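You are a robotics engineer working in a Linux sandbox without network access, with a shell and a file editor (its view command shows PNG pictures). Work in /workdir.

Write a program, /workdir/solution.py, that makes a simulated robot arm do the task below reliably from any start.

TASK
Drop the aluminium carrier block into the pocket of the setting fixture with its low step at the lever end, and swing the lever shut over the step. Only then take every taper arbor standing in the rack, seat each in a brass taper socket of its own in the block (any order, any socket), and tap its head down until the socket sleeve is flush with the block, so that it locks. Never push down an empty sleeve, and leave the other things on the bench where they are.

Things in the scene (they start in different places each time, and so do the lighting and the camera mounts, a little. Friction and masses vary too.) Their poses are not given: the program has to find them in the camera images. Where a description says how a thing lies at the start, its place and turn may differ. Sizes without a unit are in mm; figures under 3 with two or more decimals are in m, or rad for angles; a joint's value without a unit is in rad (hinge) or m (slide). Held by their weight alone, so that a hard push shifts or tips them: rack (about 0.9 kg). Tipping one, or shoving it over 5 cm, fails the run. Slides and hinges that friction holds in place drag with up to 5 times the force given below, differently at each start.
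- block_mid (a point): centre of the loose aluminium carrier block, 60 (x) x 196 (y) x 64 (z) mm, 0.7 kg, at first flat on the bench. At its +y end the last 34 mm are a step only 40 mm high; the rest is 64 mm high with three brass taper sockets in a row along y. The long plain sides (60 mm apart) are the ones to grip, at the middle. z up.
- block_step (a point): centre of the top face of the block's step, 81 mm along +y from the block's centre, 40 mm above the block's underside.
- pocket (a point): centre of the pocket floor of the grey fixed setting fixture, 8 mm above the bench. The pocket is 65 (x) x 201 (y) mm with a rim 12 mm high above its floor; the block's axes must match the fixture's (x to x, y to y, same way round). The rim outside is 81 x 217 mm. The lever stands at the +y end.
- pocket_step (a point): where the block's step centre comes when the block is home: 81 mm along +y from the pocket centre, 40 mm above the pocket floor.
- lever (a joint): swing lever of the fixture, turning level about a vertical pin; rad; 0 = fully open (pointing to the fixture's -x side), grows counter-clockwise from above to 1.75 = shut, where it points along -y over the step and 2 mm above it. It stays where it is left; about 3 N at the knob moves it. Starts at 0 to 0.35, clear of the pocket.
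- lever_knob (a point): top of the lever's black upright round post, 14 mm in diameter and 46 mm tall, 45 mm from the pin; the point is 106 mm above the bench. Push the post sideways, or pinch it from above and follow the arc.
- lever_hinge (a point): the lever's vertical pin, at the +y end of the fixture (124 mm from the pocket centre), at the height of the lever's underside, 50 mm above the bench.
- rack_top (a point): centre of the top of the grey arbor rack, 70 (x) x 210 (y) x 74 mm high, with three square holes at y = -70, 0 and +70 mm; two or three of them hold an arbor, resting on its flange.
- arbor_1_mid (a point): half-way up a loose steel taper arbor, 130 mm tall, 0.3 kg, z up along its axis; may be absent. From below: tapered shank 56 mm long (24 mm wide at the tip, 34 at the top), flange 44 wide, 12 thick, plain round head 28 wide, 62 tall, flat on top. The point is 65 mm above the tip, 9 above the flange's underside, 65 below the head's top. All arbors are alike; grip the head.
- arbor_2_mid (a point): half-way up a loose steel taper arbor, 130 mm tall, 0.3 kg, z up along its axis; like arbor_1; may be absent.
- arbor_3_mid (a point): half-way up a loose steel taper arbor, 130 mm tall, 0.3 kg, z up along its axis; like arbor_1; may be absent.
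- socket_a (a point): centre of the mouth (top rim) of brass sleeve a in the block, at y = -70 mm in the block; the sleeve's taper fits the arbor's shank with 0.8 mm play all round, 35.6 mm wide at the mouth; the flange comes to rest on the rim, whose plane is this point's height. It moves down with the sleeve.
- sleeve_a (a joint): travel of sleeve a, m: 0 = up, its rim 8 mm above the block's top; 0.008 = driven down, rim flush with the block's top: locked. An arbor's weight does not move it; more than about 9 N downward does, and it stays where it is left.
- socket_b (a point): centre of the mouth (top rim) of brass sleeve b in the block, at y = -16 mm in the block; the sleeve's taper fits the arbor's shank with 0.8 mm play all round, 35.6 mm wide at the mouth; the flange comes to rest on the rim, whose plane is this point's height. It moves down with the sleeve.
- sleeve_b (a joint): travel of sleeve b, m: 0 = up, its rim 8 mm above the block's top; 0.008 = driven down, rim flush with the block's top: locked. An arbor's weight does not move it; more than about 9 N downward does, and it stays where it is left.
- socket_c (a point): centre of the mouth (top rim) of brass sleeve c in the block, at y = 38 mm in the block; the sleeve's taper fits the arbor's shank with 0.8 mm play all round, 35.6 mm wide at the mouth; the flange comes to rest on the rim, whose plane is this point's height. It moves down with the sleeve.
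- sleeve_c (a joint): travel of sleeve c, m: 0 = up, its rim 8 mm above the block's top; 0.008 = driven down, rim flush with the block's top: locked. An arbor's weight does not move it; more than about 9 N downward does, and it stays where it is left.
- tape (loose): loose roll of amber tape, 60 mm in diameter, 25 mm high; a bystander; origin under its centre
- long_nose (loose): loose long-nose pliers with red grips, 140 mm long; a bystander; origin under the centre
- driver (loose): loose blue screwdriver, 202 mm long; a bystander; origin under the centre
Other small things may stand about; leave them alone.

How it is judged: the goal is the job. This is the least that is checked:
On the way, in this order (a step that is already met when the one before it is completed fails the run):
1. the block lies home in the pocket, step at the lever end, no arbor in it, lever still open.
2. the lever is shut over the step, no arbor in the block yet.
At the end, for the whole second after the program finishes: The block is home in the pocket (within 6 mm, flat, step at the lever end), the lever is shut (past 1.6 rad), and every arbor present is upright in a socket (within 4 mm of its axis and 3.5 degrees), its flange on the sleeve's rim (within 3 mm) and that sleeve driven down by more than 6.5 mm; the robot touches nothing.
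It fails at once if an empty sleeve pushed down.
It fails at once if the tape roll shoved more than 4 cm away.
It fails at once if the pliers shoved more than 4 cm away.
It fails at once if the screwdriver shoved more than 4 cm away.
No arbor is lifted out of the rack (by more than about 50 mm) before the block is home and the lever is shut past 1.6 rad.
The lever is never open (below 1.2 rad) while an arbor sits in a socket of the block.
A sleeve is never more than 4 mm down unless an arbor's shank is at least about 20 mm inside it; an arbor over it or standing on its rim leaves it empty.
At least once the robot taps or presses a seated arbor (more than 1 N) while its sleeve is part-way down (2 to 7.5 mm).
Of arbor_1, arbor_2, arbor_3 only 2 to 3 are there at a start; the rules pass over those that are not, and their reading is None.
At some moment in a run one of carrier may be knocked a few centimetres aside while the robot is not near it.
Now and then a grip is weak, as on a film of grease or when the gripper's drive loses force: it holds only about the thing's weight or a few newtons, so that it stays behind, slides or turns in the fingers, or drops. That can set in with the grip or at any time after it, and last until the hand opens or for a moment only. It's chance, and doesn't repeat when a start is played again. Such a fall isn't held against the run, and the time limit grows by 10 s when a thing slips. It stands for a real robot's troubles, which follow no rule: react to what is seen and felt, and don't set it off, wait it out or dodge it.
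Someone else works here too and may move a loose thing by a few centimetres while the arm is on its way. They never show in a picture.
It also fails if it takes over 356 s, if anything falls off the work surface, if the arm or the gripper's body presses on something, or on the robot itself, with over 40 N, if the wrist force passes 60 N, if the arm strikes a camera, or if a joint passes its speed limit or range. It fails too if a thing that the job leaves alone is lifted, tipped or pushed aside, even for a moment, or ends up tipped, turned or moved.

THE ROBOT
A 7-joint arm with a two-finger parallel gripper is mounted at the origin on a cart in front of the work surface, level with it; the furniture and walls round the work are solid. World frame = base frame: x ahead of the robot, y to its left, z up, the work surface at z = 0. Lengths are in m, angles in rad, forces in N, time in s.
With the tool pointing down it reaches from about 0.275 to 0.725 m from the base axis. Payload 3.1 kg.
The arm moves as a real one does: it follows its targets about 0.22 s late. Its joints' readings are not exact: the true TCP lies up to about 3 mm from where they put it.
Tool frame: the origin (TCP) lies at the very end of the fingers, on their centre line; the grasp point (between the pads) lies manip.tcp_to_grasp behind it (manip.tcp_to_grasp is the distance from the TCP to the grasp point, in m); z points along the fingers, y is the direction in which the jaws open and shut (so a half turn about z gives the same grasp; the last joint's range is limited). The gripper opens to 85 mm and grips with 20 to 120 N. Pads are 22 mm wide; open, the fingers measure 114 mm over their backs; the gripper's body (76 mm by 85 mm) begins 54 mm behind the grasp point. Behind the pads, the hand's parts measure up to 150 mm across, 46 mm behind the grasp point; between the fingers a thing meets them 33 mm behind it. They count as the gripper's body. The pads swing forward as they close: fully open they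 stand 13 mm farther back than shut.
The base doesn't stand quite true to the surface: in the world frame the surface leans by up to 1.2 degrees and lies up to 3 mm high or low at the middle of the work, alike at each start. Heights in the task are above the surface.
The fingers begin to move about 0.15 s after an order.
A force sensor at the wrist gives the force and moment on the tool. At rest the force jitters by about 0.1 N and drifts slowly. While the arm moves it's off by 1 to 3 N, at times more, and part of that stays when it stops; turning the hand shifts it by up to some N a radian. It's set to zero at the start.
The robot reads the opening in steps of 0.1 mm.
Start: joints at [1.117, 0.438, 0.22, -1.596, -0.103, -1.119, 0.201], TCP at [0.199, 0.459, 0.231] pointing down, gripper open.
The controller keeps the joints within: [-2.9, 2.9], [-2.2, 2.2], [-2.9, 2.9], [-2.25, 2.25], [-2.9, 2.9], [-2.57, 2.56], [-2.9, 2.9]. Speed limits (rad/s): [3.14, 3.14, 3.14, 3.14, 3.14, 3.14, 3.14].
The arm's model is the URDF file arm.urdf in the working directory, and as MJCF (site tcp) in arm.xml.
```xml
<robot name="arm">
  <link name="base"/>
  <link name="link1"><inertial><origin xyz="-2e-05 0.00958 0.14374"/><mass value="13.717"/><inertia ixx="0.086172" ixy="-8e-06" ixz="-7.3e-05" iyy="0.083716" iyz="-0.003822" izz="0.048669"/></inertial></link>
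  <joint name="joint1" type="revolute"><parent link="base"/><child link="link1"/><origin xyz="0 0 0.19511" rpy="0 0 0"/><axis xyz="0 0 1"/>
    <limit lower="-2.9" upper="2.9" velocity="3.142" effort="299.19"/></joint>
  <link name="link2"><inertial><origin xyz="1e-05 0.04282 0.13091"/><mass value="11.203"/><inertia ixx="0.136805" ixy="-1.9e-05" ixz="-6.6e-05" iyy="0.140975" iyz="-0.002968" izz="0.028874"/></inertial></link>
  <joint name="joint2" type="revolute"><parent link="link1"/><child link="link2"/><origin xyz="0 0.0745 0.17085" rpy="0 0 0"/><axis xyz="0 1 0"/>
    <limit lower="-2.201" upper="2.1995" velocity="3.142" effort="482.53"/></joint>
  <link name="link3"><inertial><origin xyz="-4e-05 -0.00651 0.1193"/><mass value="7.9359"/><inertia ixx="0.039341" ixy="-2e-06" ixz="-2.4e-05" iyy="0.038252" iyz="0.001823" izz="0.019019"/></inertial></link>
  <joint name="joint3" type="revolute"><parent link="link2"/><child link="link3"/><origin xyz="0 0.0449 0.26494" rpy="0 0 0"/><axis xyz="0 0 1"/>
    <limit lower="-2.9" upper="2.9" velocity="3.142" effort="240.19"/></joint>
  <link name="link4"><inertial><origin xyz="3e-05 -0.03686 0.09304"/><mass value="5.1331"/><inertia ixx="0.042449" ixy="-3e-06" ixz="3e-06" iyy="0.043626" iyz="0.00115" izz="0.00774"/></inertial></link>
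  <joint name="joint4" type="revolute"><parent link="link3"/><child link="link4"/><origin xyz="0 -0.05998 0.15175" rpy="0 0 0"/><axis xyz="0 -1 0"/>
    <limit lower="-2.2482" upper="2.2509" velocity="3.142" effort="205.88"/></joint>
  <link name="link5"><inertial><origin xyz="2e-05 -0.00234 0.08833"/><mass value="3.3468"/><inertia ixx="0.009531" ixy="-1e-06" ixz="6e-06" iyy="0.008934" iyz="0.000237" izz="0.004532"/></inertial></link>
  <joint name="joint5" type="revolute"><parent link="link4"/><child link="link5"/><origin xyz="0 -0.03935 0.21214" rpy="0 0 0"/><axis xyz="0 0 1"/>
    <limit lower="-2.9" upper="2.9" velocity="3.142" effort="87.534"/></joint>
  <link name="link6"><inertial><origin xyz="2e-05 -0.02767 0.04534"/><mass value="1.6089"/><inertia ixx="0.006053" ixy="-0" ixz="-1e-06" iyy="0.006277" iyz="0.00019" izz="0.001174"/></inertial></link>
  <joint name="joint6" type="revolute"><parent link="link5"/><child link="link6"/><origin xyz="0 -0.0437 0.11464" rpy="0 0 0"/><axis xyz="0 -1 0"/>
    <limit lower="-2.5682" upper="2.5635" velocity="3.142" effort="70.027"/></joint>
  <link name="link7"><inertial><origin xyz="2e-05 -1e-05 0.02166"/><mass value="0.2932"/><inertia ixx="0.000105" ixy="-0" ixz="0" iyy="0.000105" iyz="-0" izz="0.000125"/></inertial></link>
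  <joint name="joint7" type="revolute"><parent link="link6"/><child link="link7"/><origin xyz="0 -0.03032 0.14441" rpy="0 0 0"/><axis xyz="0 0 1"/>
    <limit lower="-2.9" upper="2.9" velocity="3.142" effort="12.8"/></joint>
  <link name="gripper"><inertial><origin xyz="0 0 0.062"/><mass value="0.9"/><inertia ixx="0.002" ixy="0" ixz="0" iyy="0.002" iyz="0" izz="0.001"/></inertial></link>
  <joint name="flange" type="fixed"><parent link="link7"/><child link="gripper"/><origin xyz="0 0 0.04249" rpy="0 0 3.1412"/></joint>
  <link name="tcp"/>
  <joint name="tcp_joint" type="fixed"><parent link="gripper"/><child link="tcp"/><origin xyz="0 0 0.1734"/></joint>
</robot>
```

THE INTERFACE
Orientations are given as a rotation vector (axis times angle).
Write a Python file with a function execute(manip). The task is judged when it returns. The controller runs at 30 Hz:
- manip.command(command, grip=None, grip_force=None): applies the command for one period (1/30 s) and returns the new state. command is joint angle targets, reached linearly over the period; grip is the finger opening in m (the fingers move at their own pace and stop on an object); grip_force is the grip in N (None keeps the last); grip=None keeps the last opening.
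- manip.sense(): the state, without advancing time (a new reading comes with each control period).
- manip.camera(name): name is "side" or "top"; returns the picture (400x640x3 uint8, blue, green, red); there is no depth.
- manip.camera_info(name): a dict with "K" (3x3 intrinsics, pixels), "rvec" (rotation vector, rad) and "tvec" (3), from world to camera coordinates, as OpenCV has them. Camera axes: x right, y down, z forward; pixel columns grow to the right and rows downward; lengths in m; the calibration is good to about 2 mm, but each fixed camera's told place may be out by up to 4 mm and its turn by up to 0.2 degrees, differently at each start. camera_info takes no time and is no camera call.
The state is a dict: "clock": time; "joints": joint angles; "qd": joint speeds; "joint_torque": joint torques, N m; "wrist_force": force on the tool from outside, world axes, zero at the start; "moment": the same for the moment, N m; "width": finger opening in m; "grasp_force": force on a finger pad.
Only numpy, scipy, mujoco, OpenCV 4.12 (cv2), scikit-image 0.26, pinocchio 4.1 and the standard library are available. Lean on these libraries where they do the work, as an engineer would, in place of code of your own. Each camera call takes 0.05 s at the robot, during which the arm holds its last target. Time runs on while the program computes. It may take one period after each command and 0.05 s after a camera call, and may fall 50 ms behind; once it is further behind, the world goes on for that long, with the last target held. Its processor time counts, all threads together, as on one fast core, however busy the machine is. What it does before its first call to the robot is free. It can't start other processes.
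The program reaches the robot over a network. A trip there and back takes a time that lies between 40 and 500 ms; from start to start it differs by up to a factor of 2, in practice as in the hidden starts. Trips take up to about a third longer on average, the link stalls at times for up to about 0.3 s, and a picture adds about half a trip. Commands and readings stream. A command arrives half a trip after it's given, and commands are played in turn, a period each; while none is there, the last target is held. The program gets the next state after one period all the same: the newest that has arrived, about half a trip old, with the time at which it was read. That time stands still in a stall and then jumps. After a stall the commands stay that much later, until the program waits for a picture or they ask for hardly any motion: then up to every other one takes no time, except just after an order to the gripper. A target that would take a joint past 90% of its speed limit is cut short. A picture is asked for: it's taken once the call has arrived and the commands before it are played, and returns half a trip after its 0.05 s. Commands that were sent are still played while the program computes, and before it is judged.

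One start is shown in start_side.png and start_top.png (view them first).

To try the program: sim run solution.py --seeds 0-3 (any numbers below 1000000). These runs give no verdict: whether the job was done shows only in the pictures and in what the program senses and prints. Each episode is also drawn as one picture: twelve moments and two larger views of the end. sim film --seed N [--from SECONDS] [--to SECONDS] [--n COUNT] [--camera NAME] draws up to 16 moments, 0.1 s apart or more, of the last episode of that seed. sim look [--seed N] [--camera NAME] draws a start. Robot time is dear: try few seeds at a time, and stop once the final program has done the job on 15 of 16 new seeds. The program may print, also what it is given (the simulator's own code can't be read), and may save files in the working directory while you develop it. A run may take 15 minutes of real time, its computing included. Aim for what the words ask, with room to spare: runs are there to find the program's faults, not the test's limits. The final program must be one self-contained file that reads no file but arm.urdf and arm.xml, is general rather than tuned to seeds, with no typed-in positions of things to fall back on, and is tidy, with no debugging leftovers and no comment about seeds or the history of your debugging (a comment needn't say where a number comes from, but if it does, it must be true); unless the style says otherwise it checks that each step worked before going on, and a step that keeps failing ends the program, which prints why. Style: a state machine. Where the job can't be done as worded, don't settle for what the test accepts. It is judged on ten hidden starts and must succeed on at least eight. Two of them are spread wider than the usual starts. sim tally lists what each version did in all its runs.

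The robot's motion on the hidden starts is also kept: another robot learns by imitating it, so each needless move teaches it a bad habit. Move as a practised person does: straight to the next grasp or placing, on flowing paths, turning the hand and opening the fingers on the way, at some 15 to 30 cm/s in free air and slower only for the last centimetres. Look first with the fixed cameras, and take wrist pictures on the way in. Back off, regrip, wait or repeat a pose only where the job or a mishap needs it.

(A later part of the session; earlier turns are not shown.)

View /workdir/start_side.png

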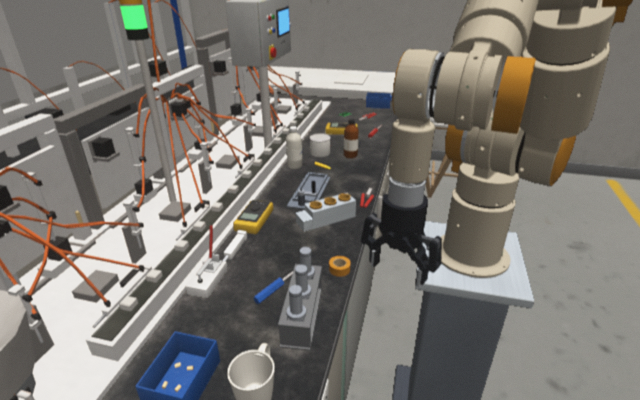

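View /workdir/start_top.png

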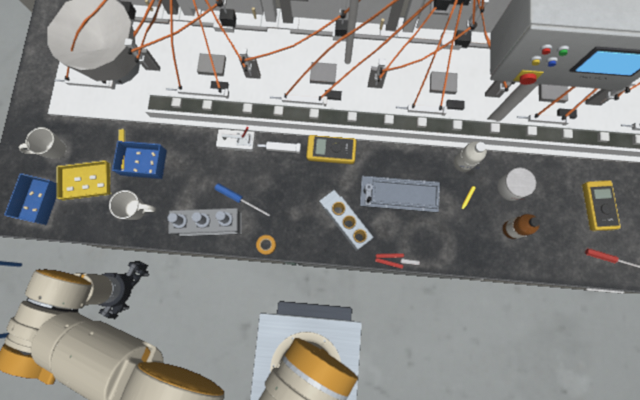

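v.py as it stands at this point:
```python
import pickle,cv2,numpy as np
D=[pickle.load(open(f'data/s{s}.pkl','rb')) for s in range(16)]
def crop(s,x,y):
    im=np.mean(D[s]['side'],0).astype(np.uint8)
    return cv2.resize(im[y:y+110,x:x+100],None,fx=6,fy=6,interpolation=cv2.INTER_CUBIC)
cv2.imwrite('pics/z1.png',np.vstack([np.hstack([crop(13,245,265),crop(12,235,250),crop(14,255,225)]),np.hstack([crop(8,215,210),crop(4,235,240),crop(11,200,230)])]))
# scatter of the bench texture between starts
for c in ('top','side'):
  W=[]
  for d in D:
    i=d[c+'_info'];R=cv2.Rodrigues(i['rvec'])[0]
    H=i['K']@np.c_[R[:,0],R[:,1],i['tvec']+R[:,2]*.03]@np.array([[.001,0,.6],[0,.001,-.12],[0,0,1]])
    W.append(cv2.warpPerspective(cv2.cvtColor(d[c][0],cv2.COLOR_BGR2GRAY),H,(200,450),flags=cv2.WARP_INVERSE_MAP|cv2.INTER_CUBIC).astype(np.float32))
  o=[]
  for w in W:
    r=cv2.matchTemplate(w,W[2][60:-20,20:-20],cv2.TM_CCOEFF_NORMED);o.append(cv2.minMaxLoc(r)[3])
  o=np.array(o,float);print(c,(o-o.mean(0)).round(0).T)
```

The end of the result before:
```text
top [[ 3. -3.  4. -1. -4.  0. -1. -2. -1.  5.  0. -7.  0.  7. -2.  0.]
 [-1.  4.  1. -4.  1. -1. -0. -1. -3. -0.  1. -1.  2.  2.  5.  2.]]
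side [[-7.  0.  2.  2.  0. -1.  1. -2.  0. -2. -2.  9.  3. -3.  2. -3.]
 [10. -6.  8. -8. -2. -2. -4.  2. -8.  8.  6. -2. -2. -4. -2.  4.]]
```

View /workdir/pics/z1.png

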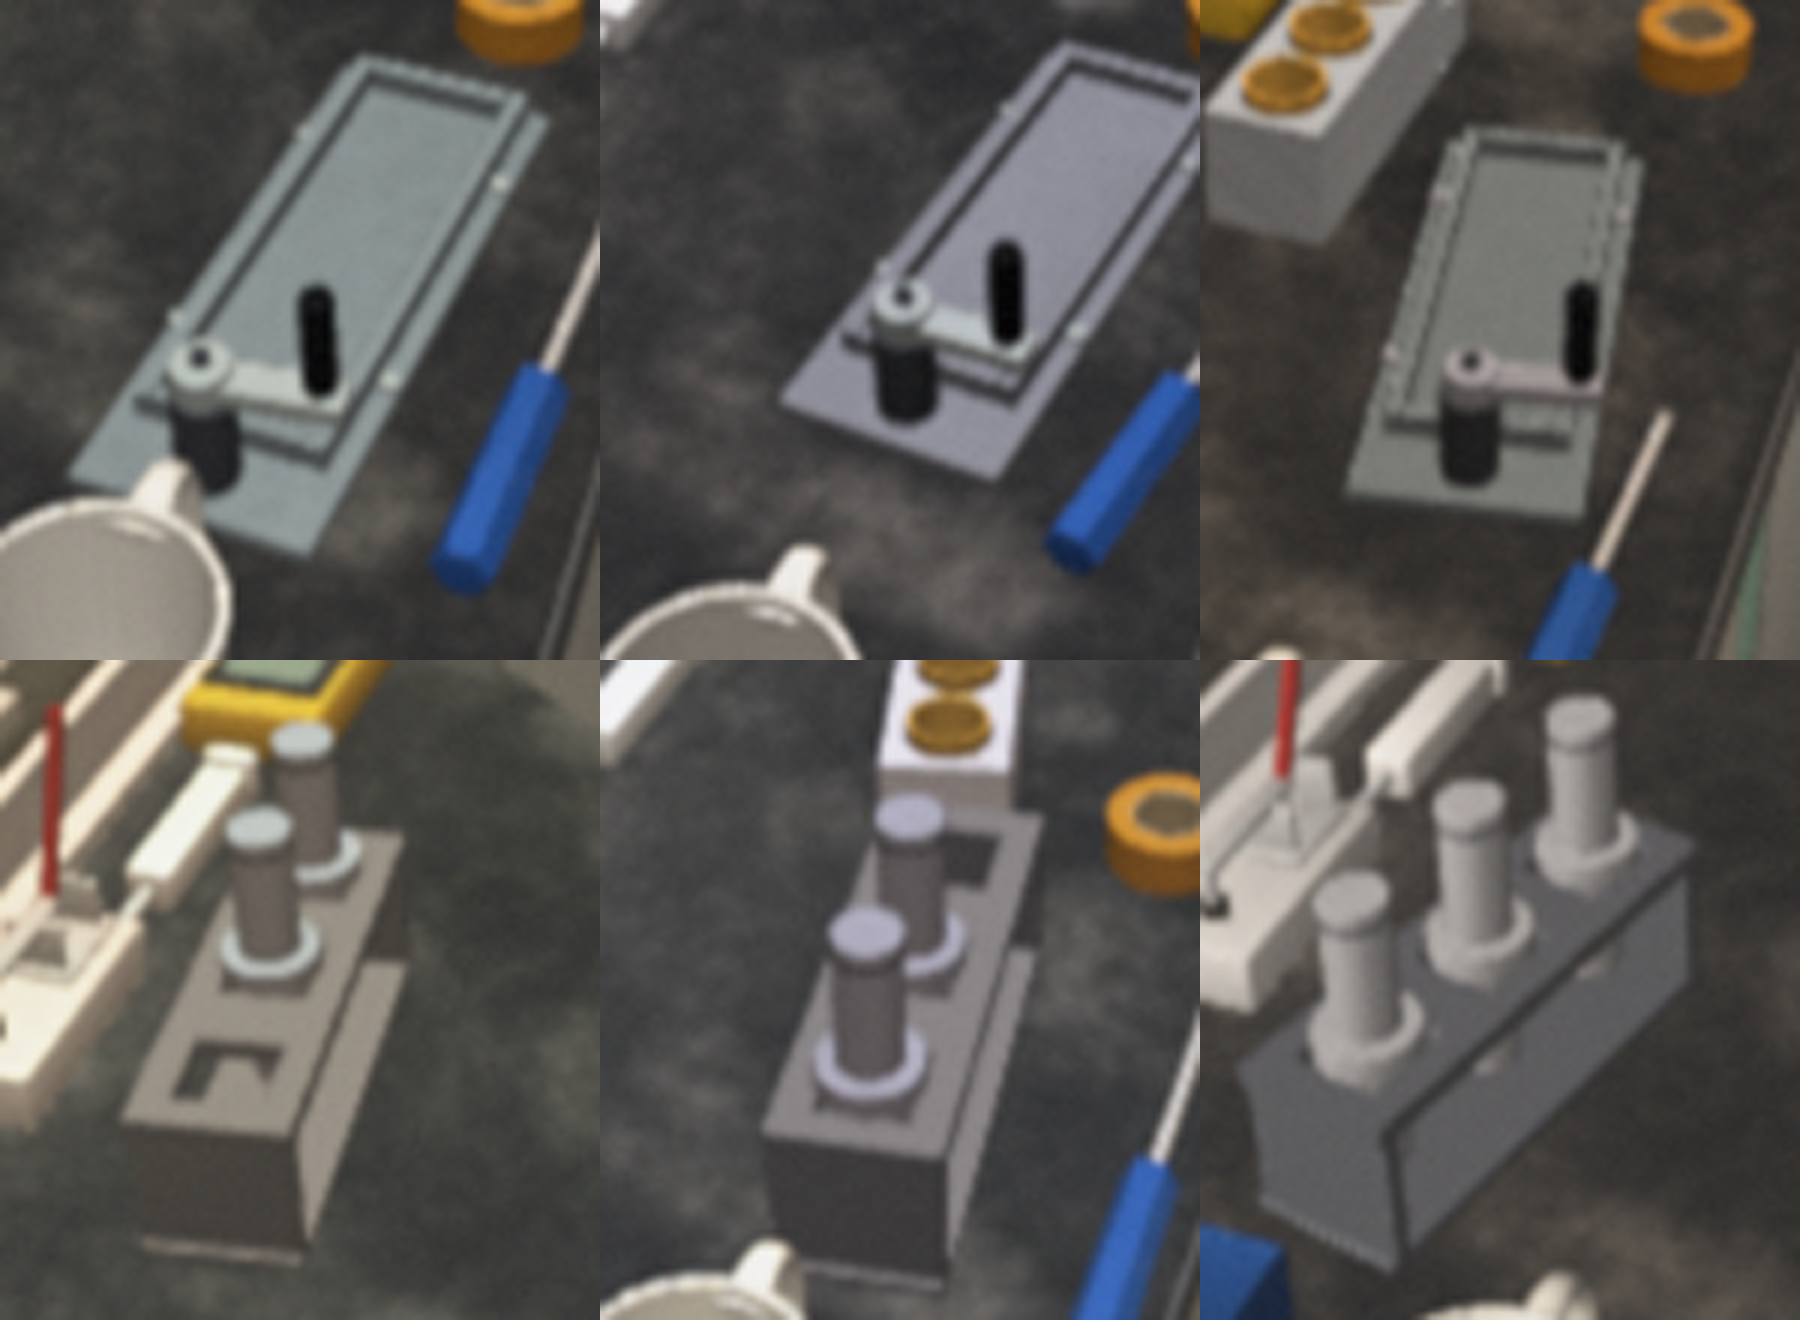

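```bash
cd /workdir; cat > vis.py <<'E'
import cv2
import numpy as np
from scipy.optimize import least_squares
from scipy.spatial.transform import Rotation

MM = 1e-3
G = dict(pw=48.5, py0=-108.5, py1=148., ped=12., hub=12., hubz=64., bw=8., bl=52., slv=21., rt=8., rb=6., rw=8., ry=105., rbx=35., rby=108., hole=18.5, blur=0.7)


def pose(x=0.0, y=0.0, z=0.0, yaw=0.0, rx=0.0, ry=0.0):
    T = np.eye(4)
    T[:3, :3] = cv2.Rodrigues(np.array([0.0, 0.0, yaw]))[0] @ cv2.Rodrigues(np.array([rx, ry, 0.0]))[0]
    T[:3, 3] = x, y, z
    return T


def apply(T, points):
    return np.asarray(points, float) @ T[:3, :3].T + T[:3, 3]


class Shape:
    """Flat faces of upright convex solids (sizes in mm). Faces with the same label share one colour."""
    SIDES = 16

    def __init__(self):
        self.faces, self.normals, self.centres, self.labels = [], [], [], []

    def _add(self, points, normal, centre, label):
        self.faces.append(np.vstack([points] + [points[-1:]] * (self.SIDES - len(points))) * MM)
        self.normals.append(normal)
        self.centres.append(np.array(centre) * MM)
        self.labels.append(label)

    def _solid(self, name, low, high, z0, z1, shades):
        n = len(low)
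        centre = (*low.mean(0), z0)
        low, high = np.c_[low, np.full(n, z0)], np.c_[high, np.full(n, z1)]
        for i in range(n if z1 > z0 else 0):
            j = (i + 1) % n
            normal = np.cross(low[j] - low[i], high[i] - low[i])
            self._add(np.array([low[i], low[j], high[j], high[i]]), normal / np.linalg.norm(normal), centre,
                      f"{name}/{shades}.{i * shades // n}")
        self._add(low, (0, 0, -1), centre, name + "/under")
        self._add(high, (0, 0, 1), centre, name)
        return self

    def box(self, name, x0, x1, y0, y1, z0, z1):
        corners = np.array([(x0, y0), (x1, y0), (x1, y1), (x0, y1)], float)
        return self._solid(name, corners, corners, z0, z1, 4)

    def post(self, name, x, y, radius, z0, z1, top_radius=None):
        a = np.arange(self.SIDES) * 2 * np.pi / self.SIDES
        ring = np.c_[np.cos(a), np.sin(a)]
        return self._solid(name, (x, y) + radius * ring, (x, y) + (top_radius or radius) * ring, z0, z1, 8)

    def done(self):
        self.faces, self.normals, self.centres = (np.array(a, float) for a in (self.faces, self.normals, self.centres))
        self.labels = np.array([LABELS.setdefault(label, len(LABELS)) for label in self.labels])
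        return self


LABELS = {"backdrop": 0, "ignored": 1}
SOCKET_Y = (-70, -16, 38)
HOLE_Y = (-70, 0, 70)

def block_shape():
    s = Shape().box("alu", -30, 30, -98, 98, 0, 40).box("alu", -30, 30, -98, 64, 40, 64)
    for y in SOCKET_Y:
        s.post("brass", 0, y, G['slv'], 64, 72).post("bore", 0, y, 17.8, 72, 72).post("ignored", 0, y, 13, 72.1, 72.1)
    return s.done()

def fixture_shape():
    s = Shape().box("fixture", -G['pw'], G['pw'], G['py0'], G['py1'], 0, 8)
    s.box("fixture", -40.5, 40.5, -108.5, -100.5, 8, 20).box("fixture", -40.5, 40.5, 100.5, 108.5, 8, 20)
    s.box("fixture", -40.5, -32.5, -100.5, 100.5, 8, 20).box("fixture", 32.5, 40.5, -100.5, 100.5, 8, 20)
    return s.post("pedestal", 0, 124, G['ped'], 8.1, 50).done()

def lever_shape():
    s = Shape().box("lever", 0, G['bl'], -G['bw'], G['bw'], 50, 60).post("lever", 0, 0, G['hub'], 50.1, G['hubz'])
    return s.post("pin", 0, 0, 5, G['hubz']+1, G['hubz']+1).post("knob", 45, 0, 7, 60, 106).done()

def rack_shape():
    s = Shape().box("rack", -G['rbx'], G['rbx'], -G['rby'], G['rby'], 0, G['rb']).box("rack", -35, 35, -105, 105, 74-G['rt'], 74)
    s.box("rack", -35, 35, -G['ry'], -G['ry']+G['rw'], G['rb'], 74-G['rt']).box("rack", -35, 35, G['ry']-G['rw'], G['ry'], G['rb'], 74-G['rt'])
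    for y in HOLE_Y:
        s.box("ignored", -G['hole'], G['hole'], y - G['hole'], y + G['hole'], 73.9, 73.9)
    return s.done()

def arbor_shape():
    return Shape().post("steel", 0, 0, 22, 0, 12).post("steel", 0, 0, 14, 12, 74).done()


class View:
    """One picture with its camera (T: bench to camera coordinates)."""
    def __init__(self, image, K, T):
        self.image, self.K, self.T = image.astype(np.float32), K, T
        self.clear = np.ones(image.shape[:2], np.uint8)

    @property
    def eye(self):
        return -self.T[:3, :3].T @ self.T[:3, 3]

    def project(self, points):
        p = apply(self.T, points) @ self.K.T
        return p[..., :2] / p[..., 2:]


class Patch:
    """The part of a picture round some shapes, compared with a drawing of those shapes."""
    FINE = 5

    def __init__(self, view, parts, margin=7):
        self.view = view
        px = np.vstack([view.project(apply(T, s.faces.reshape(-1, 3))) for s, T in parts])
        size = np.array(view.image.shape[1::-1])
        self.lo = np.clip(np.floor(px.min(0)).astype(int) - margin, 0, size - 8)
        self.hi = np.clip(np.ceil(px.max(0)).astype(int) + margin, self.lo + 8, size)
        self.w, self.h = (int(v) for v in self.hi - self.lo)
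        self.window = np.s_[self.lo[1]:self.hi[1], self.lo[0]:self.hi[0]]
        self.image = view.image[self.window]

    def draw(self, parts):
        eye = self.view.eye
        polygons, labels, level, distance = [], [], [], []
        for shape, T in parts:
            local_eye = (eye - T[:3, 3]) @ T[:3, :3]
            seen = np.einsum("ij,ij->i", local_eye - shape.faces[:, 0], shape.normals) > 0
            polygons.append(self.view.project(apply(T, shape.faces[seen].reshape(-1, 3))))
            labels.append(shape.labels[seen])
            level.append(np.abs(local_eye[2] - shape.centres[seen, 2]))
            distance.append(np.linalg.norm(local_eye - shape.centres[seen], axis=1))
        polygons = np.rint(((np.vstack(polygons) - self.lo + 0.5) * self.FINE - 0.5) * 16).astype(np.int32).reshape(-1, Shape.SIDES, 2)
        labels = np.concatenate(labels).tolist()
        canvas = np.zeros((self.h * self.FINE, self.w * self.FINE), np.uint8)
        for i in np.lexsort((-np.concatenate(distance), -np.concatenate(level).round(5))):
            cv2.fillConvexPoly(canvas, polygons[i], labels[i], cv2.LINE_8, 4)
        return canvas

    def shrink(self, fine):
        small = cv2.resize(fine, (self.w, self.h), interpolation=cv2.INTER_AREA).astype(np.float32)
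        return cv2.GaussianBlur(small, (5, 5), G['blur'])

    def learn_colours(self, parts, gap):
        canvas = self.draw(parts)
        used = np.flatnonzero(cv2.calcHist([canvas], [0], None, [256], [0, 256]).ravel()[2:]) + 2
        cover = np.stack([self.shrink(cv2.compare(canvas, int(k), cv2.CMP_EQ)) for k in (0, 1, *used)], -1) / 255
        distance = cv2.distanceTransform((cover[..., 0] > 0.5).astype(np.uint8), cv2.DIST_L2, 3)
        clear = self.view.clear[self.window]
        outside = ((distance > gap) * clear).astype(np.float32) + 1e-6
        self.backdrop = (cv2.GaussianBlur(self.image * outside[..., None], (0, 0), 1.5)
                         / cv2.GaussianBlur(outside, (0, 0), 1.5)[..., None])
        self.use = (distance <= gap) & (cover[..., 1] < 0.2) & (clear > 0)
        A = cover[self.use][:, 2:]
        b = (self.image - cover[..., :1] * self.backdrop)[self.use]
        self.weight = np.ones(len(b), np.float32)
        for _ in range(3):
            Aw = A.T * self.weight
            colours = np.linalg.solve(Aw @ A + 1e-3 * np.eye(len(used)), Aw @ b + 0.1).clip(0, 255)
            self.error = np.linalg.norm(b - A @ colours, axis=1)
            self.weight = 1 / (1 + (self.error / (12 * gap)) ** 2)
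        self.palette = np.zeros((256, 4), np.uint8)
        self.palette[used, :3] = np.rint(colours)
        self.palette[0, 3] = 255
        self.palette[1, :3] = self.image[cover[..., 1] >= 0.5 * cover[..., 1].max()].mean(0)
        self.cover = cover
        return canvas

    def paint(self, canvas):
        fine = self.palette.view(np.uint32).ravel().take(canvas).view(np.uint8).reshape(*canvas.shape, 4)
        small = self.shrink(fine)
        return small[..., :3] + small[..., 3:] / 255 * self.backdrop


def fit(views, build, start, steps, spread=None, rounds=8):
    """Gauss-Newton fit of the parameters of build(params) -> [(shape, pose)] to the pictures."""
    start, steps = np.array(start, float), np.array(steps, float)
    prior = np.diag((steps / (30 * steps if spread is None else np.array(spread))) ** 2)
    p = start.copy()
    gap = 3.0
    for it in range(rounds):
        parts = build(p)
        H, g = prior.copy(), prior @ ((start - p) / steps)
        patches = [Patch(view, parts) for view in views]
        nudged = [(build(p + d), build(p - d)) for d in np.diag(steps)]
        for patch in patches:
            residual = (patch.image - patch.paint(patch.learn_colours(parts, gap)))[patch.use].ravel()
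            J = np.array([(patch.paint(patch.draw(a)) - patch.paint(patch.draw(b)))[patch.use].ravel() / 2
                          for a, b in nudged])
            Jw = J * np.repeat(patch.weight, 3) / 25.0 ** 2
            H += Jw @ J.T
            g += Jw @ residual
        move = np.linalg.solve(H, g)
        p += steps * np.clip(1.3 * move, -4, 4)
        if np.abs(move).max() < 0.15 and gap < 3:
            break
        if np.abs(move).max() < 0.7:
            gap = 2.0
    return p, np.sqrt(np.diag(np.linalg.inv(H))) * steps, patches, it


CELL = 0.004
AREA = np.array([[0.16, -0.62], [0.88, 0.62]])

def rectangle(x0, x1, y0, y1, z):
    edge = [(x, y, z, 0.0) for x in (x0, x1) for y in np.linspace(y0, y1, int((y1 - y0) / 18) + 2)[1:-1]]
    return edge + [(x, y, z, np.pi / 2) for y in (y0, y1) for x in np.linspace(x0, x1, 7)[1:-1]]

def circle(x, y, radius, z):
    return [(x + radius * np.cos(a), y + radius * np.sin(a), z, a) for a in np.arange(8) * np.pi / 4]

def search(view, outline, turn=2*np.pi, count=4):
    nx, ny = np.rint((AREA[1] - AREA[0]) / CELL).astype(int)
    outline = np.array(outline)
    bins = 16
    log = np.log(view.image[..., 0] + 10)
    maps = {}
    for z in set(outline[:, 2]):
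        H = view.K @ view.T[:3] @ np.array([[0, CELL, AREA[0, 0]], [CELL, 0, AREA[0, 1]], [0, 0, z * MM], [0, 0, 1]])
        flat = cv2.warpPerspective(log, H, (ny, nx), flags=cv2.WARP_INVERSE_MAP | cv2.INTER_LINEAR)
        size, angle = cv2.cartToPolar(cv2.Scharr(flat, -1, 0, 1) / 32, cv2.Scharr(flat, -1, 1, 0) / 32)
        size = size ** 2 / (size ** 2 + 0.06 ** 2)
        maps[z] = [size * (np.cos(angle - np.float32(b * np.pi / bins)) ** 2) ** 3 - 0.3 * size for b in range(bins)]
    pad = int(np.hypot(outline[:, 0], outline[:, 1]).max() * MM / CELL) + 1
    best = np.full((nx - 2 * pad, ny - 2 * pad), -1e3, np.float32)
    best_yaw = np.zeros_like(best)
    for yaw in np.arange(0, turn, np.radians(3)):
        cells = np.rint(apply(pose(yaw=yaw), outline[:, :3])[:, :2] * MM / CELL).astype(int) + pad
        which = np.rint((outline[:, 3] + yaw) * bins / np.pi).astype(int) % bins
        score = np.zeros_like(best)
        for (i, j), z, b in zip(cells.tolist(), outline[:, 2].tolist(), which.tolist()):
            score += maps[z][b][i:i + best.shape[0], j:j + best.shape[1]]
        best_yaw[score > best] = yaw
        np.maximum(best, score, out=best)
    found = []
    for _ in range(count):
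        _, score, _, (j, i) = cv2.minMaxLoc(best)
        found.append((*(AREA[0] + (np.array([i, j]) + pad) * CELL), best_yaw[i, j], score / len(outline)))
        cv2.circle(best, (j, i), 6, -1e3, -1)
    return np.array(found)

BLOCK_OUTLINE = rectangle(-30,30,-98,64,64)[:-5] + [(x,98,40,np.pi/2) for x in (-20,-10,0,10,20)] + [(x,y,40,0) for x in (-30,30) for y in (75,88)] + [p for y in SOCKET_Y for p in circle(0,y,21,70)]
FIXTURE_OUTLINE = rectangle(-48.5,48.5,-108.5,148,8) + circle(0,124,12,64)
RACK_OUTLINE = rectangle(-35,35,-105,105,74) + [p for y in HOLE_Y for p in circle(0,y,14,148)]
E
cat > t1.py <<'E'
from vis import *
import pickle,time
np.set_printoptions(precision=3,suppress=True,linewidth=200)
def views(d,S=np.eye(4)):
    o=[]
    for c in('top','side'):
        i=d[c+'_info'];T=np.eye(4);T[:3,:3]=cv2.Rodrigues(i['rvec'])[0];T[:3,3]=i['tvec']
        o.append(View(d[c][0],i['K'],T@S))
    return o
if __name__=='__main__':
  ims=[];C={}
  for s in range(16):
    d=pickle.load(open(f'data/s{s}.pkl','rb'));v=views(d);im=d['top'][0].copy()
    for n,o,t,col in(('b',BLOCK_OUTLINE,2*np.pi,(0,0,255)),('f',FIXTURE_OUTLINE,2*np.pi,(0,255,0)),('r',RACK_OUTLINE,np.pi,(255,0,255))):
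        t0=time.time();f=search(v[0],o,t);print(s,n,f[0],f[1:,3],round(time.time()-t0,2));C[s,n]=f
        for p in v[0].project(apply(pose(f[0,0],f[0,1],0,f[0,2]),np.array(o)[:,:3]*MM)): im[int(p[1]+.5),int(p[0]+.5)]=col
    ims.append(im[110:300,110:530])
  pickle.dump(C,open('data/coarse.pk','wb'))
  cv2.imwrite('pics/T.png',np.vstack([np.hstack(ims[i:i+4]) for i in range(0,16,4)]))
E
python t1.py
```

View /workdir/pics/T.png

```text
0 b [0.428 0.124 0.628 0.65 ] [0.494 0.356 0.35 ] 0.16
0 f [ 0.496 -0.192  6.074  0.535] [0.516 0.366 0.36 ] 0.09
0 r [0.548 0.252 2.827 0.371] [0.342 0.253 0.25 ] 0.07
1 b [ 0.54  -0.04   0.209  0.645] [0.5   0.391 0.361] 0.11
1 f [0.528 0.244 0.209 0.48 ] [0.455 0.371 0.365] 0.09
1 r [ 0.616 -0.304  2.723  0.482] [0.316 0.296 0.289] 0.07
2 b [0.512 0.056 4.765 0.651] [0.515 0.421 0.362] 0.16
2 f [ 0.468 -0.236  6.074  0.51 ] [0.509 0.372 0.358] 0.1
2 r [0.588 0.316 0.157 0.508] [0.35  0.283 0.274] 0.08
3 b [0.464 0.04  2.827 0.647] [0.488 0.379 0.357] 0.16
3 f [0.556 0.32  0.052 0.479] [0.468 0.389 0.376] 0.1
3 r [ 0.492 -0.388  2.566  0.475] [0.305 0.294 0.288] 0.07
4 b [0.512 0.128 3.403 0.643] [0.494 0.379 0.375] 0.12
4 f [ 0.536 -0.3    6.074  0.541] [0.521 0.387 0.371] 0.09
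4 r [0.452 0.364 0.157 0.443] [0.316 0.278 0.271] 0.06
5 b [0.504 0.136 5.236 0.645] [0.514 0.371 0.37 ] 0.13
5 f [0.496 0.348 6.178 0.437] [0.382 0.376 0.361] 0.1
5 r [ 0.56  -0.136  2.985  0.428] [0.345 0.274 0.269] 0.08
6 b [ 0.512 -0.072  4.032  0.639] [0.489 0.372 0.341] 0.15
6 f [ 0.556 -0.36   6.231  0.556] [0.48  0.364 0.36 ] 0.09
6 r [0.548 0.316 2.88  0.395] [0.274 0.273 0.268] 0.08
7 b [0.512 0.012 0.628 0.643] [0.496 0.37  0.357] 0.15
7 f [0.508 0.276 6.178 0.47 ] [0.425 0.375 0.367] 0.09
7 r [ 0.52  -0.216  2.932  0.463] [0.279 0.276 0.273] 0.07
8 b [ 0.492 -0.048  4.136  0.676] [0.52  0.381 0.347] 0.16
8 f [ 0.476 -0.34   0.105  0.493] [0.45  0.374 0.362] 0.1
8 r [0.572 0.308 0.105 0.445] [0.331 0.263 0.262] 0.08
9 b [0.5   0.096 0.262 0.641] [0.492 0.368 0.365] 0.14
9 f [0.588 0.276 0.105 0.477] [0.424 0.346 0.343] 0.1
9 r [ 0.472 -0.356  0.367  0.399] [0.297 0.296 0.292] 0.07
10 b [0.496 0.076 2.356 0.659] [0.533 0.391 0.354] 0.15
10 f [ 0.508 -0.22   6.126  0.539] [0.495 0.364 0.354] 0.09
10 r [0.54  0.336 0.314 0.408] [0.327 0.276 0.262] 0.07
11 b [ 0.472 -0.068  5.079  0.667] [0.505 0.38  0.37 ] 0.15
11 f [ 0.62  -0.28   6.074  0.595] [0.538 0.381 0.376] 0.11
11 r [0.544 0.364 2.88  0.482] [0.318 0.3   0.285] 0.07
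12 b [0.528 0.012 0.785 0.652] [0.528 0.384 0.352] 0.15
12 f [0.444 0.26  6.126 0.486] [0.454 0.382 0.366] 0.1
12 r [ 0.48  -0.3    0.052  0.488] [0.323 0.27  0.266] 0.07
13 b [0.48  0.02  5.498 0.667] [0.51  0.391 0.363] 0.15
13 f [0.448 0.344 6.178 0.465] [0.415 0.338 0.337] 0.1
13 r [ 0.452 -0.26   2.723  0.463] [0.31  0.271 0.261] 0.07
14 b [0.576 0.116 3.089 0.642] [0.491 0.365 0.345] 0.14
14 f [0.452 0.22  0.157 0.473] [0.425 0.342 0.34 ] 0.09
14 r [ 0.584 -0.152  0.628  0.39 ] [0.296 0.261 0.261] 0.07
15 b [0.488 0.128 4.346 0.658] [0.489 0.378 0.371] 0.14
15 f [ 0.596 -0.312  6.074  0.579] [0.493 0.365 0.351] 0.09
15 r [0.544 0.308 3.089 0.454] [0.298 0.276 0.261] 0.07
```

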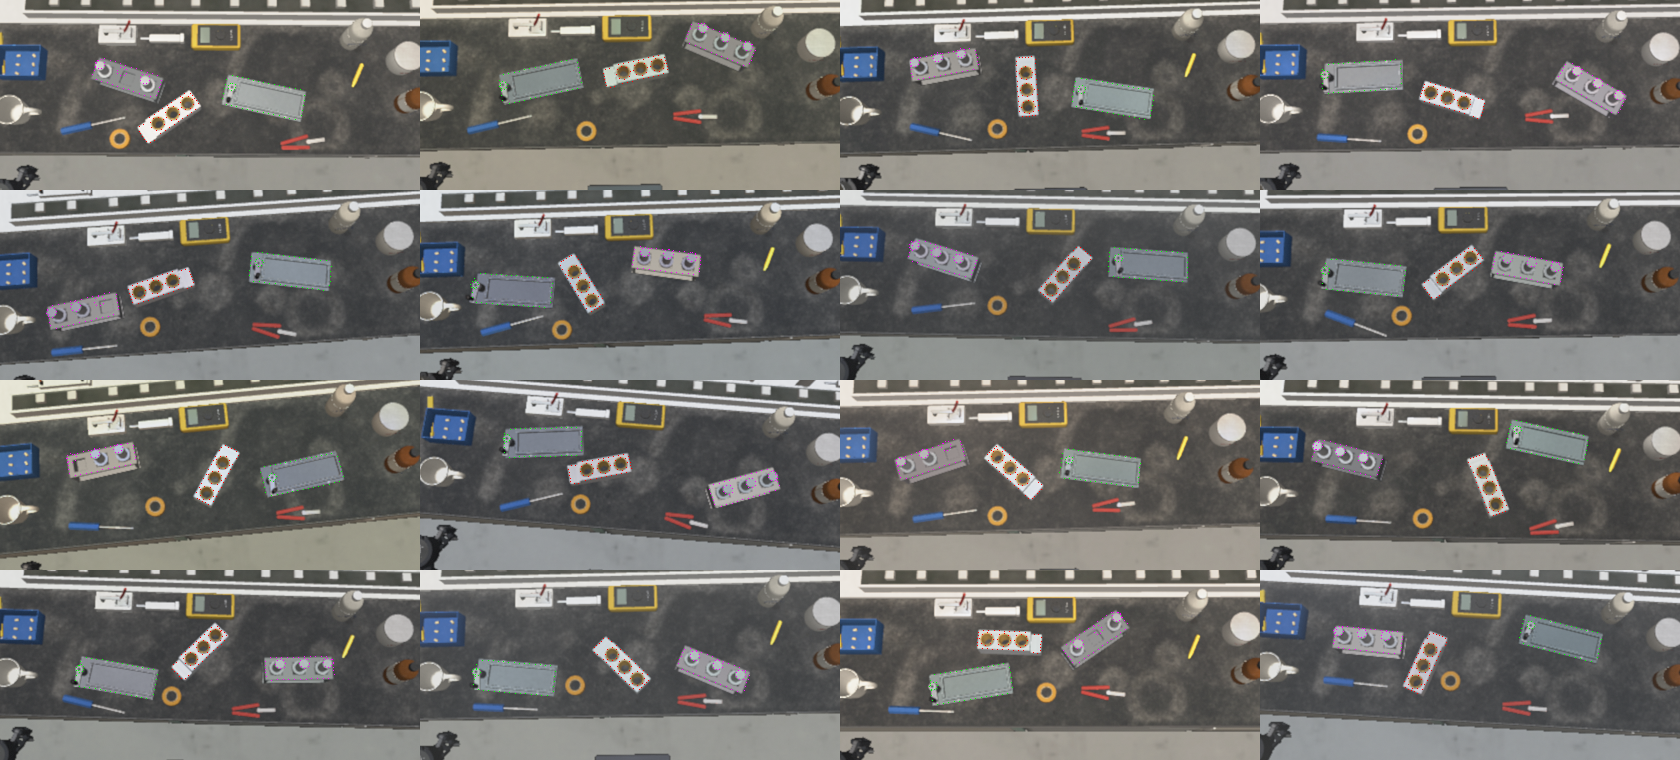

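```bash
cd /workdir; cat > t2.py <<'E'
from t1 import *
import vis
from multiprocessing import Pool
cv2.setNumThreads(1)
C=pickle.load(open('data/coarse.pk','rb'))
EMPTY={0:1,4:0,8:2,10:0,14:1}
def mk(n,s):
    def b(p):
        T=pose(p[0],p[1],p[2],p[3])
        if n=='b': return [(sh('b'),T)]
        if n=='f': return [(sh('f'),T),(sh('l'),T@pose(0,.124,0,-np.pi/2-1.75+p[4]))]
        return [(sh('r'),T)]+[(sh('a'),T@pose(0,y*MM,.074)) for i,y in enumerate(HOLE_Y) if EMPTY.get(s)!=i]
    return b
cache={}
def sh(n):
    k=(n,tuple(G.values()))
    if k not in cache: cache[k]=dict(b=block_shape,f=fixture_shape,l=lever_shape,r=rack_shape,a=arbor_shape)[n]()
    return cache[k]
KEYS=dict(b=['slv'],f=['pw','py0','py1','ped','hub','hubz','bw','bl'],r=['rt','rb','rw','ry','rbx','rby'])
G0=dict(G)
def one(s):
    d=pickle.load(open(f'data/s{s}.pkl','rb'));V=views(d);out={};ims=[]
    for n in 'bfr':
        c=C[s,n][0]
        for ci,v in enumerate(V):
            G.update(G0)
            p0=[c[0],c[1],0,c[2]]+([.17] if n=='f' else []);st=[.001,.001,.001,.012]+([.03] if n=='f' else [])
            sp=np.array(st)*30;sp[2]=1e-5
            b=mk(n,s);t0=time.time()
            p,sd,P,it=fit([v],b,p0,st,sp,rounds=12);dt=time.time()-t0
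            k=KEYS[n]
            def b2(q):
                G.update(zip(k,q[len(p):]));return b(q)
            q,sd2,P,_=fit([v],b2,list(p)+[G0[x] for x in k],st+[1]*len(k),list(sp)+[5]*len(k),rounds=10)
            out[n,ci]=(p,q[len(p):],dt,it,sd)
            P=P[0];im=np.zeros((80,220,3),np.uint8);a=np.hstack([P.image,P.paint(P.draw(b2(q)))])[:80,:220];im[:a.shape[0],:a.shape[1]]=a.clip(0,255);ims.append(im)
    return out,ims
if __name__=='__main__':
    R=Pool(4).map(one,range(16))
    for n in 'bfr':
        for ci in (0,1):
            a=np.array([r[0][n,ci][1] for r in R]);print(n,ci,KEYS[n],np.median(a,0),a.std(0),'t',np.mean([r[0][n,ci][2:4] for r in R],0), np.mean([r[0][n,ci][4] for r in R],0)*1e3)
    for s,r in enumerate(R): print(s,*[(r[0][n,1][0]-r[0][n,0][0]).round(4)*1e3 for n in 'bfr'])
    cv2.imwrite('pics/T.png',cv2.resize(np.hstack([np.vstack(R[s][1]) for s in (0,3,11)]),None,fx=3,fy=3,interpolation=cv2.INTER_CUBIC))
E
OMP_NUM_THREADS=1 python t2.py
```

View /workdir/pics/T.png

```text
b 0 ['slv'] [20.906] [0.135] t [0.06 2.25] [0.06  0.061 0.01  0.939]
b 1 ['slv'] [20.46] [0.208] t [0.069 4.562] [0.087 0.114 0.01  1.495]
f 0 ['pw', 'py0', 'py1', 'ped', 'hub', 'hubz', 'bw', 'bl'] [  49.683 -110.947  143.587   11.688   11.3     63.807    7.332   51.466] [0.147 1.023 0.638 0.469 0.581 1.465 0.599 1.192] t [0.14 4.25] [0.101 0.15  0.01  1.174 7.363]
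f 1 ['pw', 'py0', 'py1', 'ped', 'hub', 'hubz', 'bw', 'bl'] [  49.706 -107.714  143.575   11.703   10.998   64.889    8.16    54.885] [0.349 2.42  1.893 0.27  0.559 0.938 1.813 1.035] t [0.186 6.188] [0.12  0.193 0.01  1.269 9.064]
r 0 ['rt', 'rb', 'rw', 'ry', 'rbx', 'rby'] [  8.156   8.876   6.084 101.068  35.242 104.941] [0.703 2.132 1.338 0.849 0.62  0.581] t [0.057 1.938] [0.07  0.086 0.01  1.118]
r 1 ['rt', 'rb', 'rw', 'ry', 'rbx', 'rby'] [  9.157   4.059   3.681  99.486  33.656 103.05 ] [2.718 1.762 2.491 3.763 1.648 4.825] t [0.111 3.938] [0.109 0.174 0.01  1.599]
0 [-6.2 11.8 -0.   3. ] [ -9.1  17.4  -0.   -9.3 -32.5] [-8.4  7.6 -0.  -2.8]
1 [ 1.8 -3.7  0.   0.6] [ 2.5 -6.6 -0.   3.3 43.1] [ 0.2  0.3  0.  -8. ]
2 [ -0.7  12.6  -0.  -18.9] [ -1.4  20.3  -0.   -4.4 173.5] [-0.9  4.4 -0.   5.7]
3 [ 0.7  0.8 -0.  -6.5] [ 2.6 -1.7 -0.  -3.7 60.4] [-2.1  5.1  0.  -8.8]
4 [ 4.  -0.9 -0.   6.1] [ 3.8  4.8 -0.  -1.5 54.5] [ 3.5 -4.8 -0.   3.1]
5 [-0.3  3.9 -0.  -9.9] [-0.7 -0.2 -0.  -2.4 31.4] [-1.4  8.1 -0.  -0.9]
6 [-0.5  4.4 -0.  -7.6] [ -3.3   7.3   0.  -10.2  57.7] [  2.1  -2.2  -0.  -11.6]
7 [-0.2  8.1 -0.  -3.9] [ 1.1  3.5 -0.  -6.7 90.2] [-2.3 13.1  0.  -5. ]
8 [-0.1  2.7 -0.  -6.3] [-1.2  6.8 -0.   1.6 63.5] [ 1.  -4.2 -0.  -1.2]
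9 [-4.6  9.1 -0.   5.8] [-5.2  3.3 -0.   4.9 48. ] [ 2.4 -2.3  0.   1.6]
10 [ -1.    9.2  -0.  -14.1] [-2.4 13.9 -0.  -4.3 32.2] [-0.6  2.  -0.   2.2]
11 [ 10.1   3.2  -0.  -15.1] [12.2  0.9  0.  -6.8 87.9] [13.3 -3.  -0.  -5.2]
12 [2.7 1.3 0.  3.8] [ 1.7 -1.6 -0.   1.5 60.7] [ 3.   7.8 -0.   4.4]
13 [ -9.1  -0.2   0.  -10. ] [  -8.5   -6.    -0.    -6.7 -261.3] [-10.5   6.7   0.    1.6]
14 [ 4.3 -2.   0.   3.1] [ 4.4 -1.9 -0.   4.3 78.4] [2.8 4.6 0.  5.5]
15 [-3.1  6.8 -0.  -9.1] [ -6.6  12.    0.  -11.6  57.8] [-2.7  1.3 -0.  -3.3]
```

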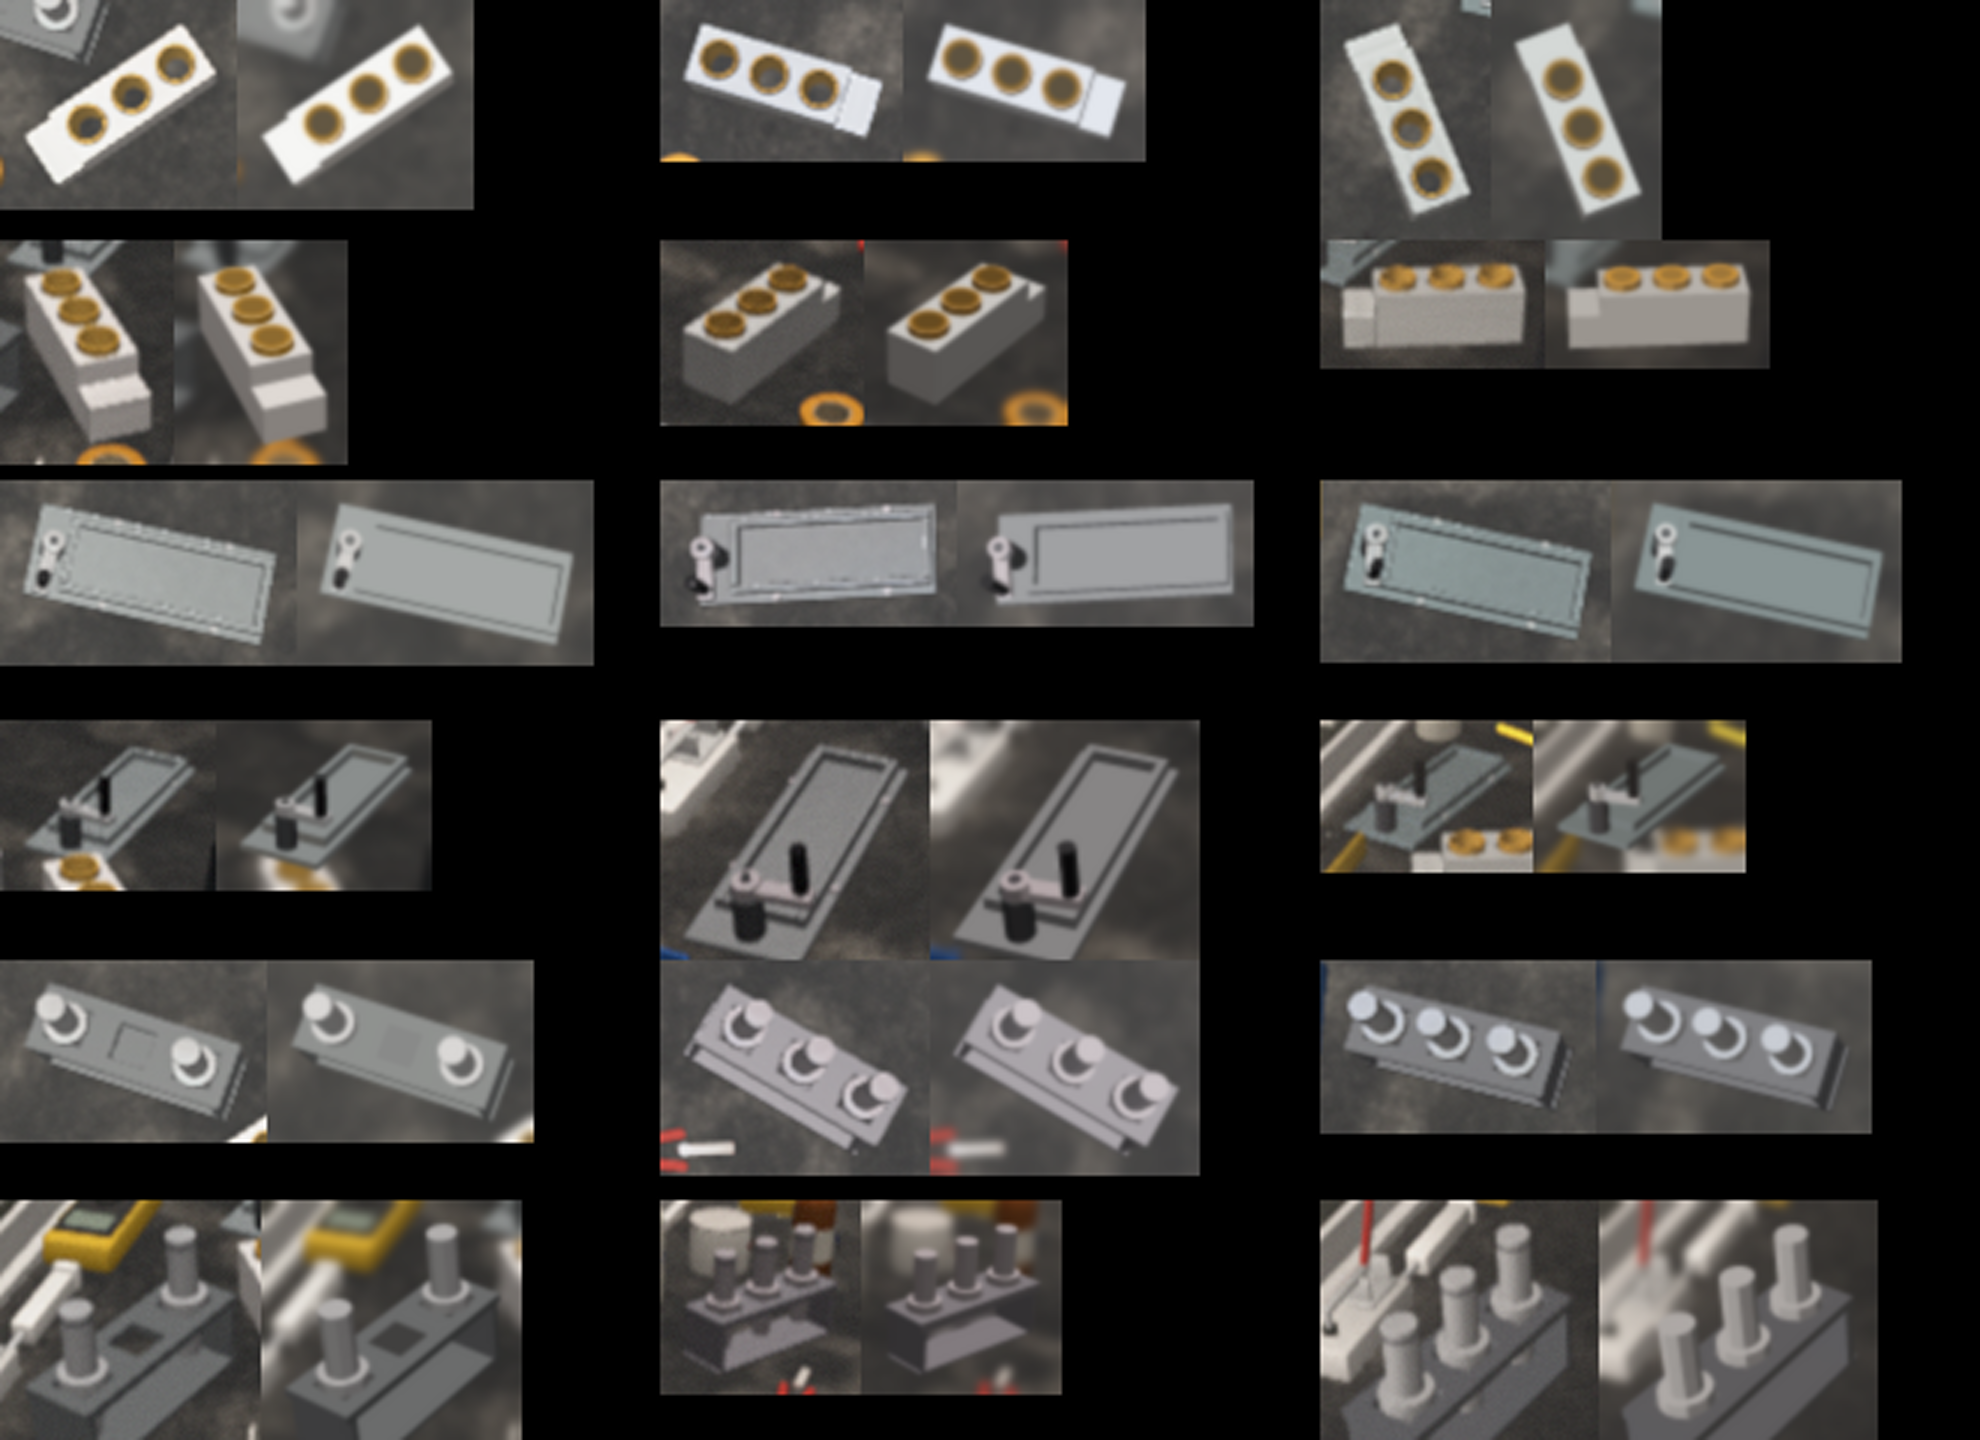

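```bash
cd /workdir; python - <<'E'
s=open('vis.py').read()
import re
s=re.sub(r"G = dict\(.*\)","G = dict(pw=50., py0=-110., py1=144., ped=12., hub=11., hubz=64., bw=8., bl=53., slv=21., rt=8., rb=6., rw=6., ry=101., rbx=35., rby=105., hole=18.5, blur=0.6)",s)
s=s.replace('''box("alu", -30, 30, -98, 98, 0, 40).box("alu", -30, 30, -98, 64, 40, 64)''','''box("step", -30, 30, 64, 98, 0, 40).box("alu", -30, 30, 30, 64, 0, 64).box("alu", -30, 30, -98, 30, 0, 64)''')
open('vis.py','w').write(s)
E
cat > t3.py <<'E'
from t2 import *
import sys
def one(a):
    s,S=a
    d=pickle.load(open(f'data/s{s}.pkl','rb'));V=views(d,S);out=[];geo={}
    for n in 'bfr':
        c=C[s,n][0];ps=[];tl=[]
        for ci,v in enumerate(V):
            G.update(G0)
            p0=[c[0],c[1],0,c[2]]+([.17] if n=='f' else []);st=[.001,.001,.001,.012]+([.03] if n=='f' else [])
            sp=np.array(st)*30;sp[2]=1e-6
            b=mk(n,s)
            p=fit([v],b,ps[0] if ps else p0,st,sp,rounds=14)[0];ps.append(p)
            def b2(q):
                M=pose(q[0],q[1],0,0,q[-2],q[-1])@pose(-q[0],-q[1])
                return [(x,M@T) for x,T in b(q)]
            tl.append(fit([v],b2,list(p)+[0,0],st+[.015,.015],list(sp)+[.1,.1])[0][-2:])
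            k=KEYS[n]
            def b3(q):
                G.update(zip(k,q[len(p):]));return b(q)
            geo[n,ci]=fit([v],b3,list(p)+[G0[x] for x in k],st+[1]*len(k),list(sp)+[5]*len(k),rounds=10)[0][len(p):]
        h=dict(b=.055,f=.02,r=.1)[n];A=0;B=0
        for v,p in zip(V,ps):
            u=np.r_[p[:2],h]-v.eye;u/=np.linalg.norm(u);Q=np.eye(3)-np.outer(u,u);A=A+Q;B=B+Q@v.eye
        X=np.linalg.solve(A,B);out.append([s,X[0],X[1],X[2]-h,*tl[0],*tl[1],ps[0][-1],ps[1][-1]])
    return out,geo
if __name__=='__main__':
  pl=np.zeros(3)
  for it in range(3):
    S=pose(.5,0,pl[0],0,pl[2],-pl[1])@pose(-.5)
    RR=Pool(4).map(one,[(s,S) for s in range(16)]);R=np.array([r[0] for r in RR])
    Z=R-R.mean(1,keepdims=True);Z=Z.reshape(-1,10)
    sl=np.linalg.lstsq(Z[:,1:3],Z[:,3],rcond=None)[0];res=Z[:,3]-Z[:,1:3]@sl
    z0=(R[...,3]-(R[...,1]-.5)*sl[0]-R[...,2]*sl[1]).mean(1)
    print('slope',sl*1e3,'+-',res.std()*np.sqrt(np.diag(np.linalg.inv(Z[:,1:3].T@Z[:,1:3])))*1e3,'z0',z0.mean()*1e3,z0.std()*1e3,'res',res.std()*1e3,res.reshape(-1,3).mean(0)*1e3);print('tilts rx ry',np.median(R[...,4:8],0)*1e3)
    pl+=np.r_[z0.mean(),sl];print(pl*1e3)
  for k in RR[0][1]: a=np.array([r[1][k] for r in RR]);print(k,np.median(a,0),a.std(0))
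  print(R[:,1,8:].T)
E
OMP_NUM_THREADS=1 python t3.py
```

```text
slope [2.274 8.541] +- [5.265 0.861] z0 -2.650746537329756 3.066873647567531 res 1.427816199929973 [-0.636 -0.08   0.716]
tilts rx ry [[ 16.318 -15.827   4.471  -6.493]
 [ 11.759  -0.58   12.706   1.476]
 [  7.688  -7.18   11.21   -9.757]]
[-2.651  2.274  8.541]
slope [8.524 2.701] +- [2.529 0.413] z0 -1.0338616049585403 3.3621319266074274 res 0.6859419142290228 [-0.047 -0.112  0.159]
tilts rx ry [[  6.402 -16.099  -5.781  -3.277]
 [  2.81   -1.613   3.842   0.965]
 [ -0.026  -4.298   2.719  -5.136]]
[-3.685 10.798 11.242]
slope [-0.143  0.351] +- [2.598 0.425] z0 -0.13099897649606826 3.3744038117021518 res 0.7049242723960912 [ 0.027 -0.203  0.176]
tilts rx ry [[ 4.928 -5.606 -7.501  3.079]
 [-0.047  3.18   0.591  6.586]
 [-1.297  4.895  0.028  4.155]]
[-3.816 10.655 11.592]
('b', 0) [20.946] [0.084]
('b', 1) [20.632] [0.161]
('f', 0) [  49.744 -111.543  143.705   11.918   11.178   64.987    7.242   53.88 ] [0.105 0.341 0.342 0.287 0.375 1.014 0.591 1.373]
('f', 1) [  49.527 -110.279  144.694   12.05    11.243   63.69     7.86    54.723] [0.212 1.491 1.125 0.53  0.513 0.775 1.342 1.062]
('r', 0) [  8.564   4.086   5.649 100.893  34.939 104.077] [0.894 2.631 0.941 0.627 0.628 0.806]
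('r', 1) [  9.637   5.388   4.733 100.917  34.871 104.503] [1.693 1.236 2.491 2.016 1.039 3.454]
[[ 0.132  0.15   0.291  0.224  0.19   0.056  0.291  0.266  0.052  0.038  0.139  0.281  0.202  0.282  0.227  0.016]
 [ 0.09   0.133  0.5    0.267  0.204  0.039  0.31   0.314  0.001  0.035  0.196  0.273  0.215  0.026  0.273 -0.007]]
```

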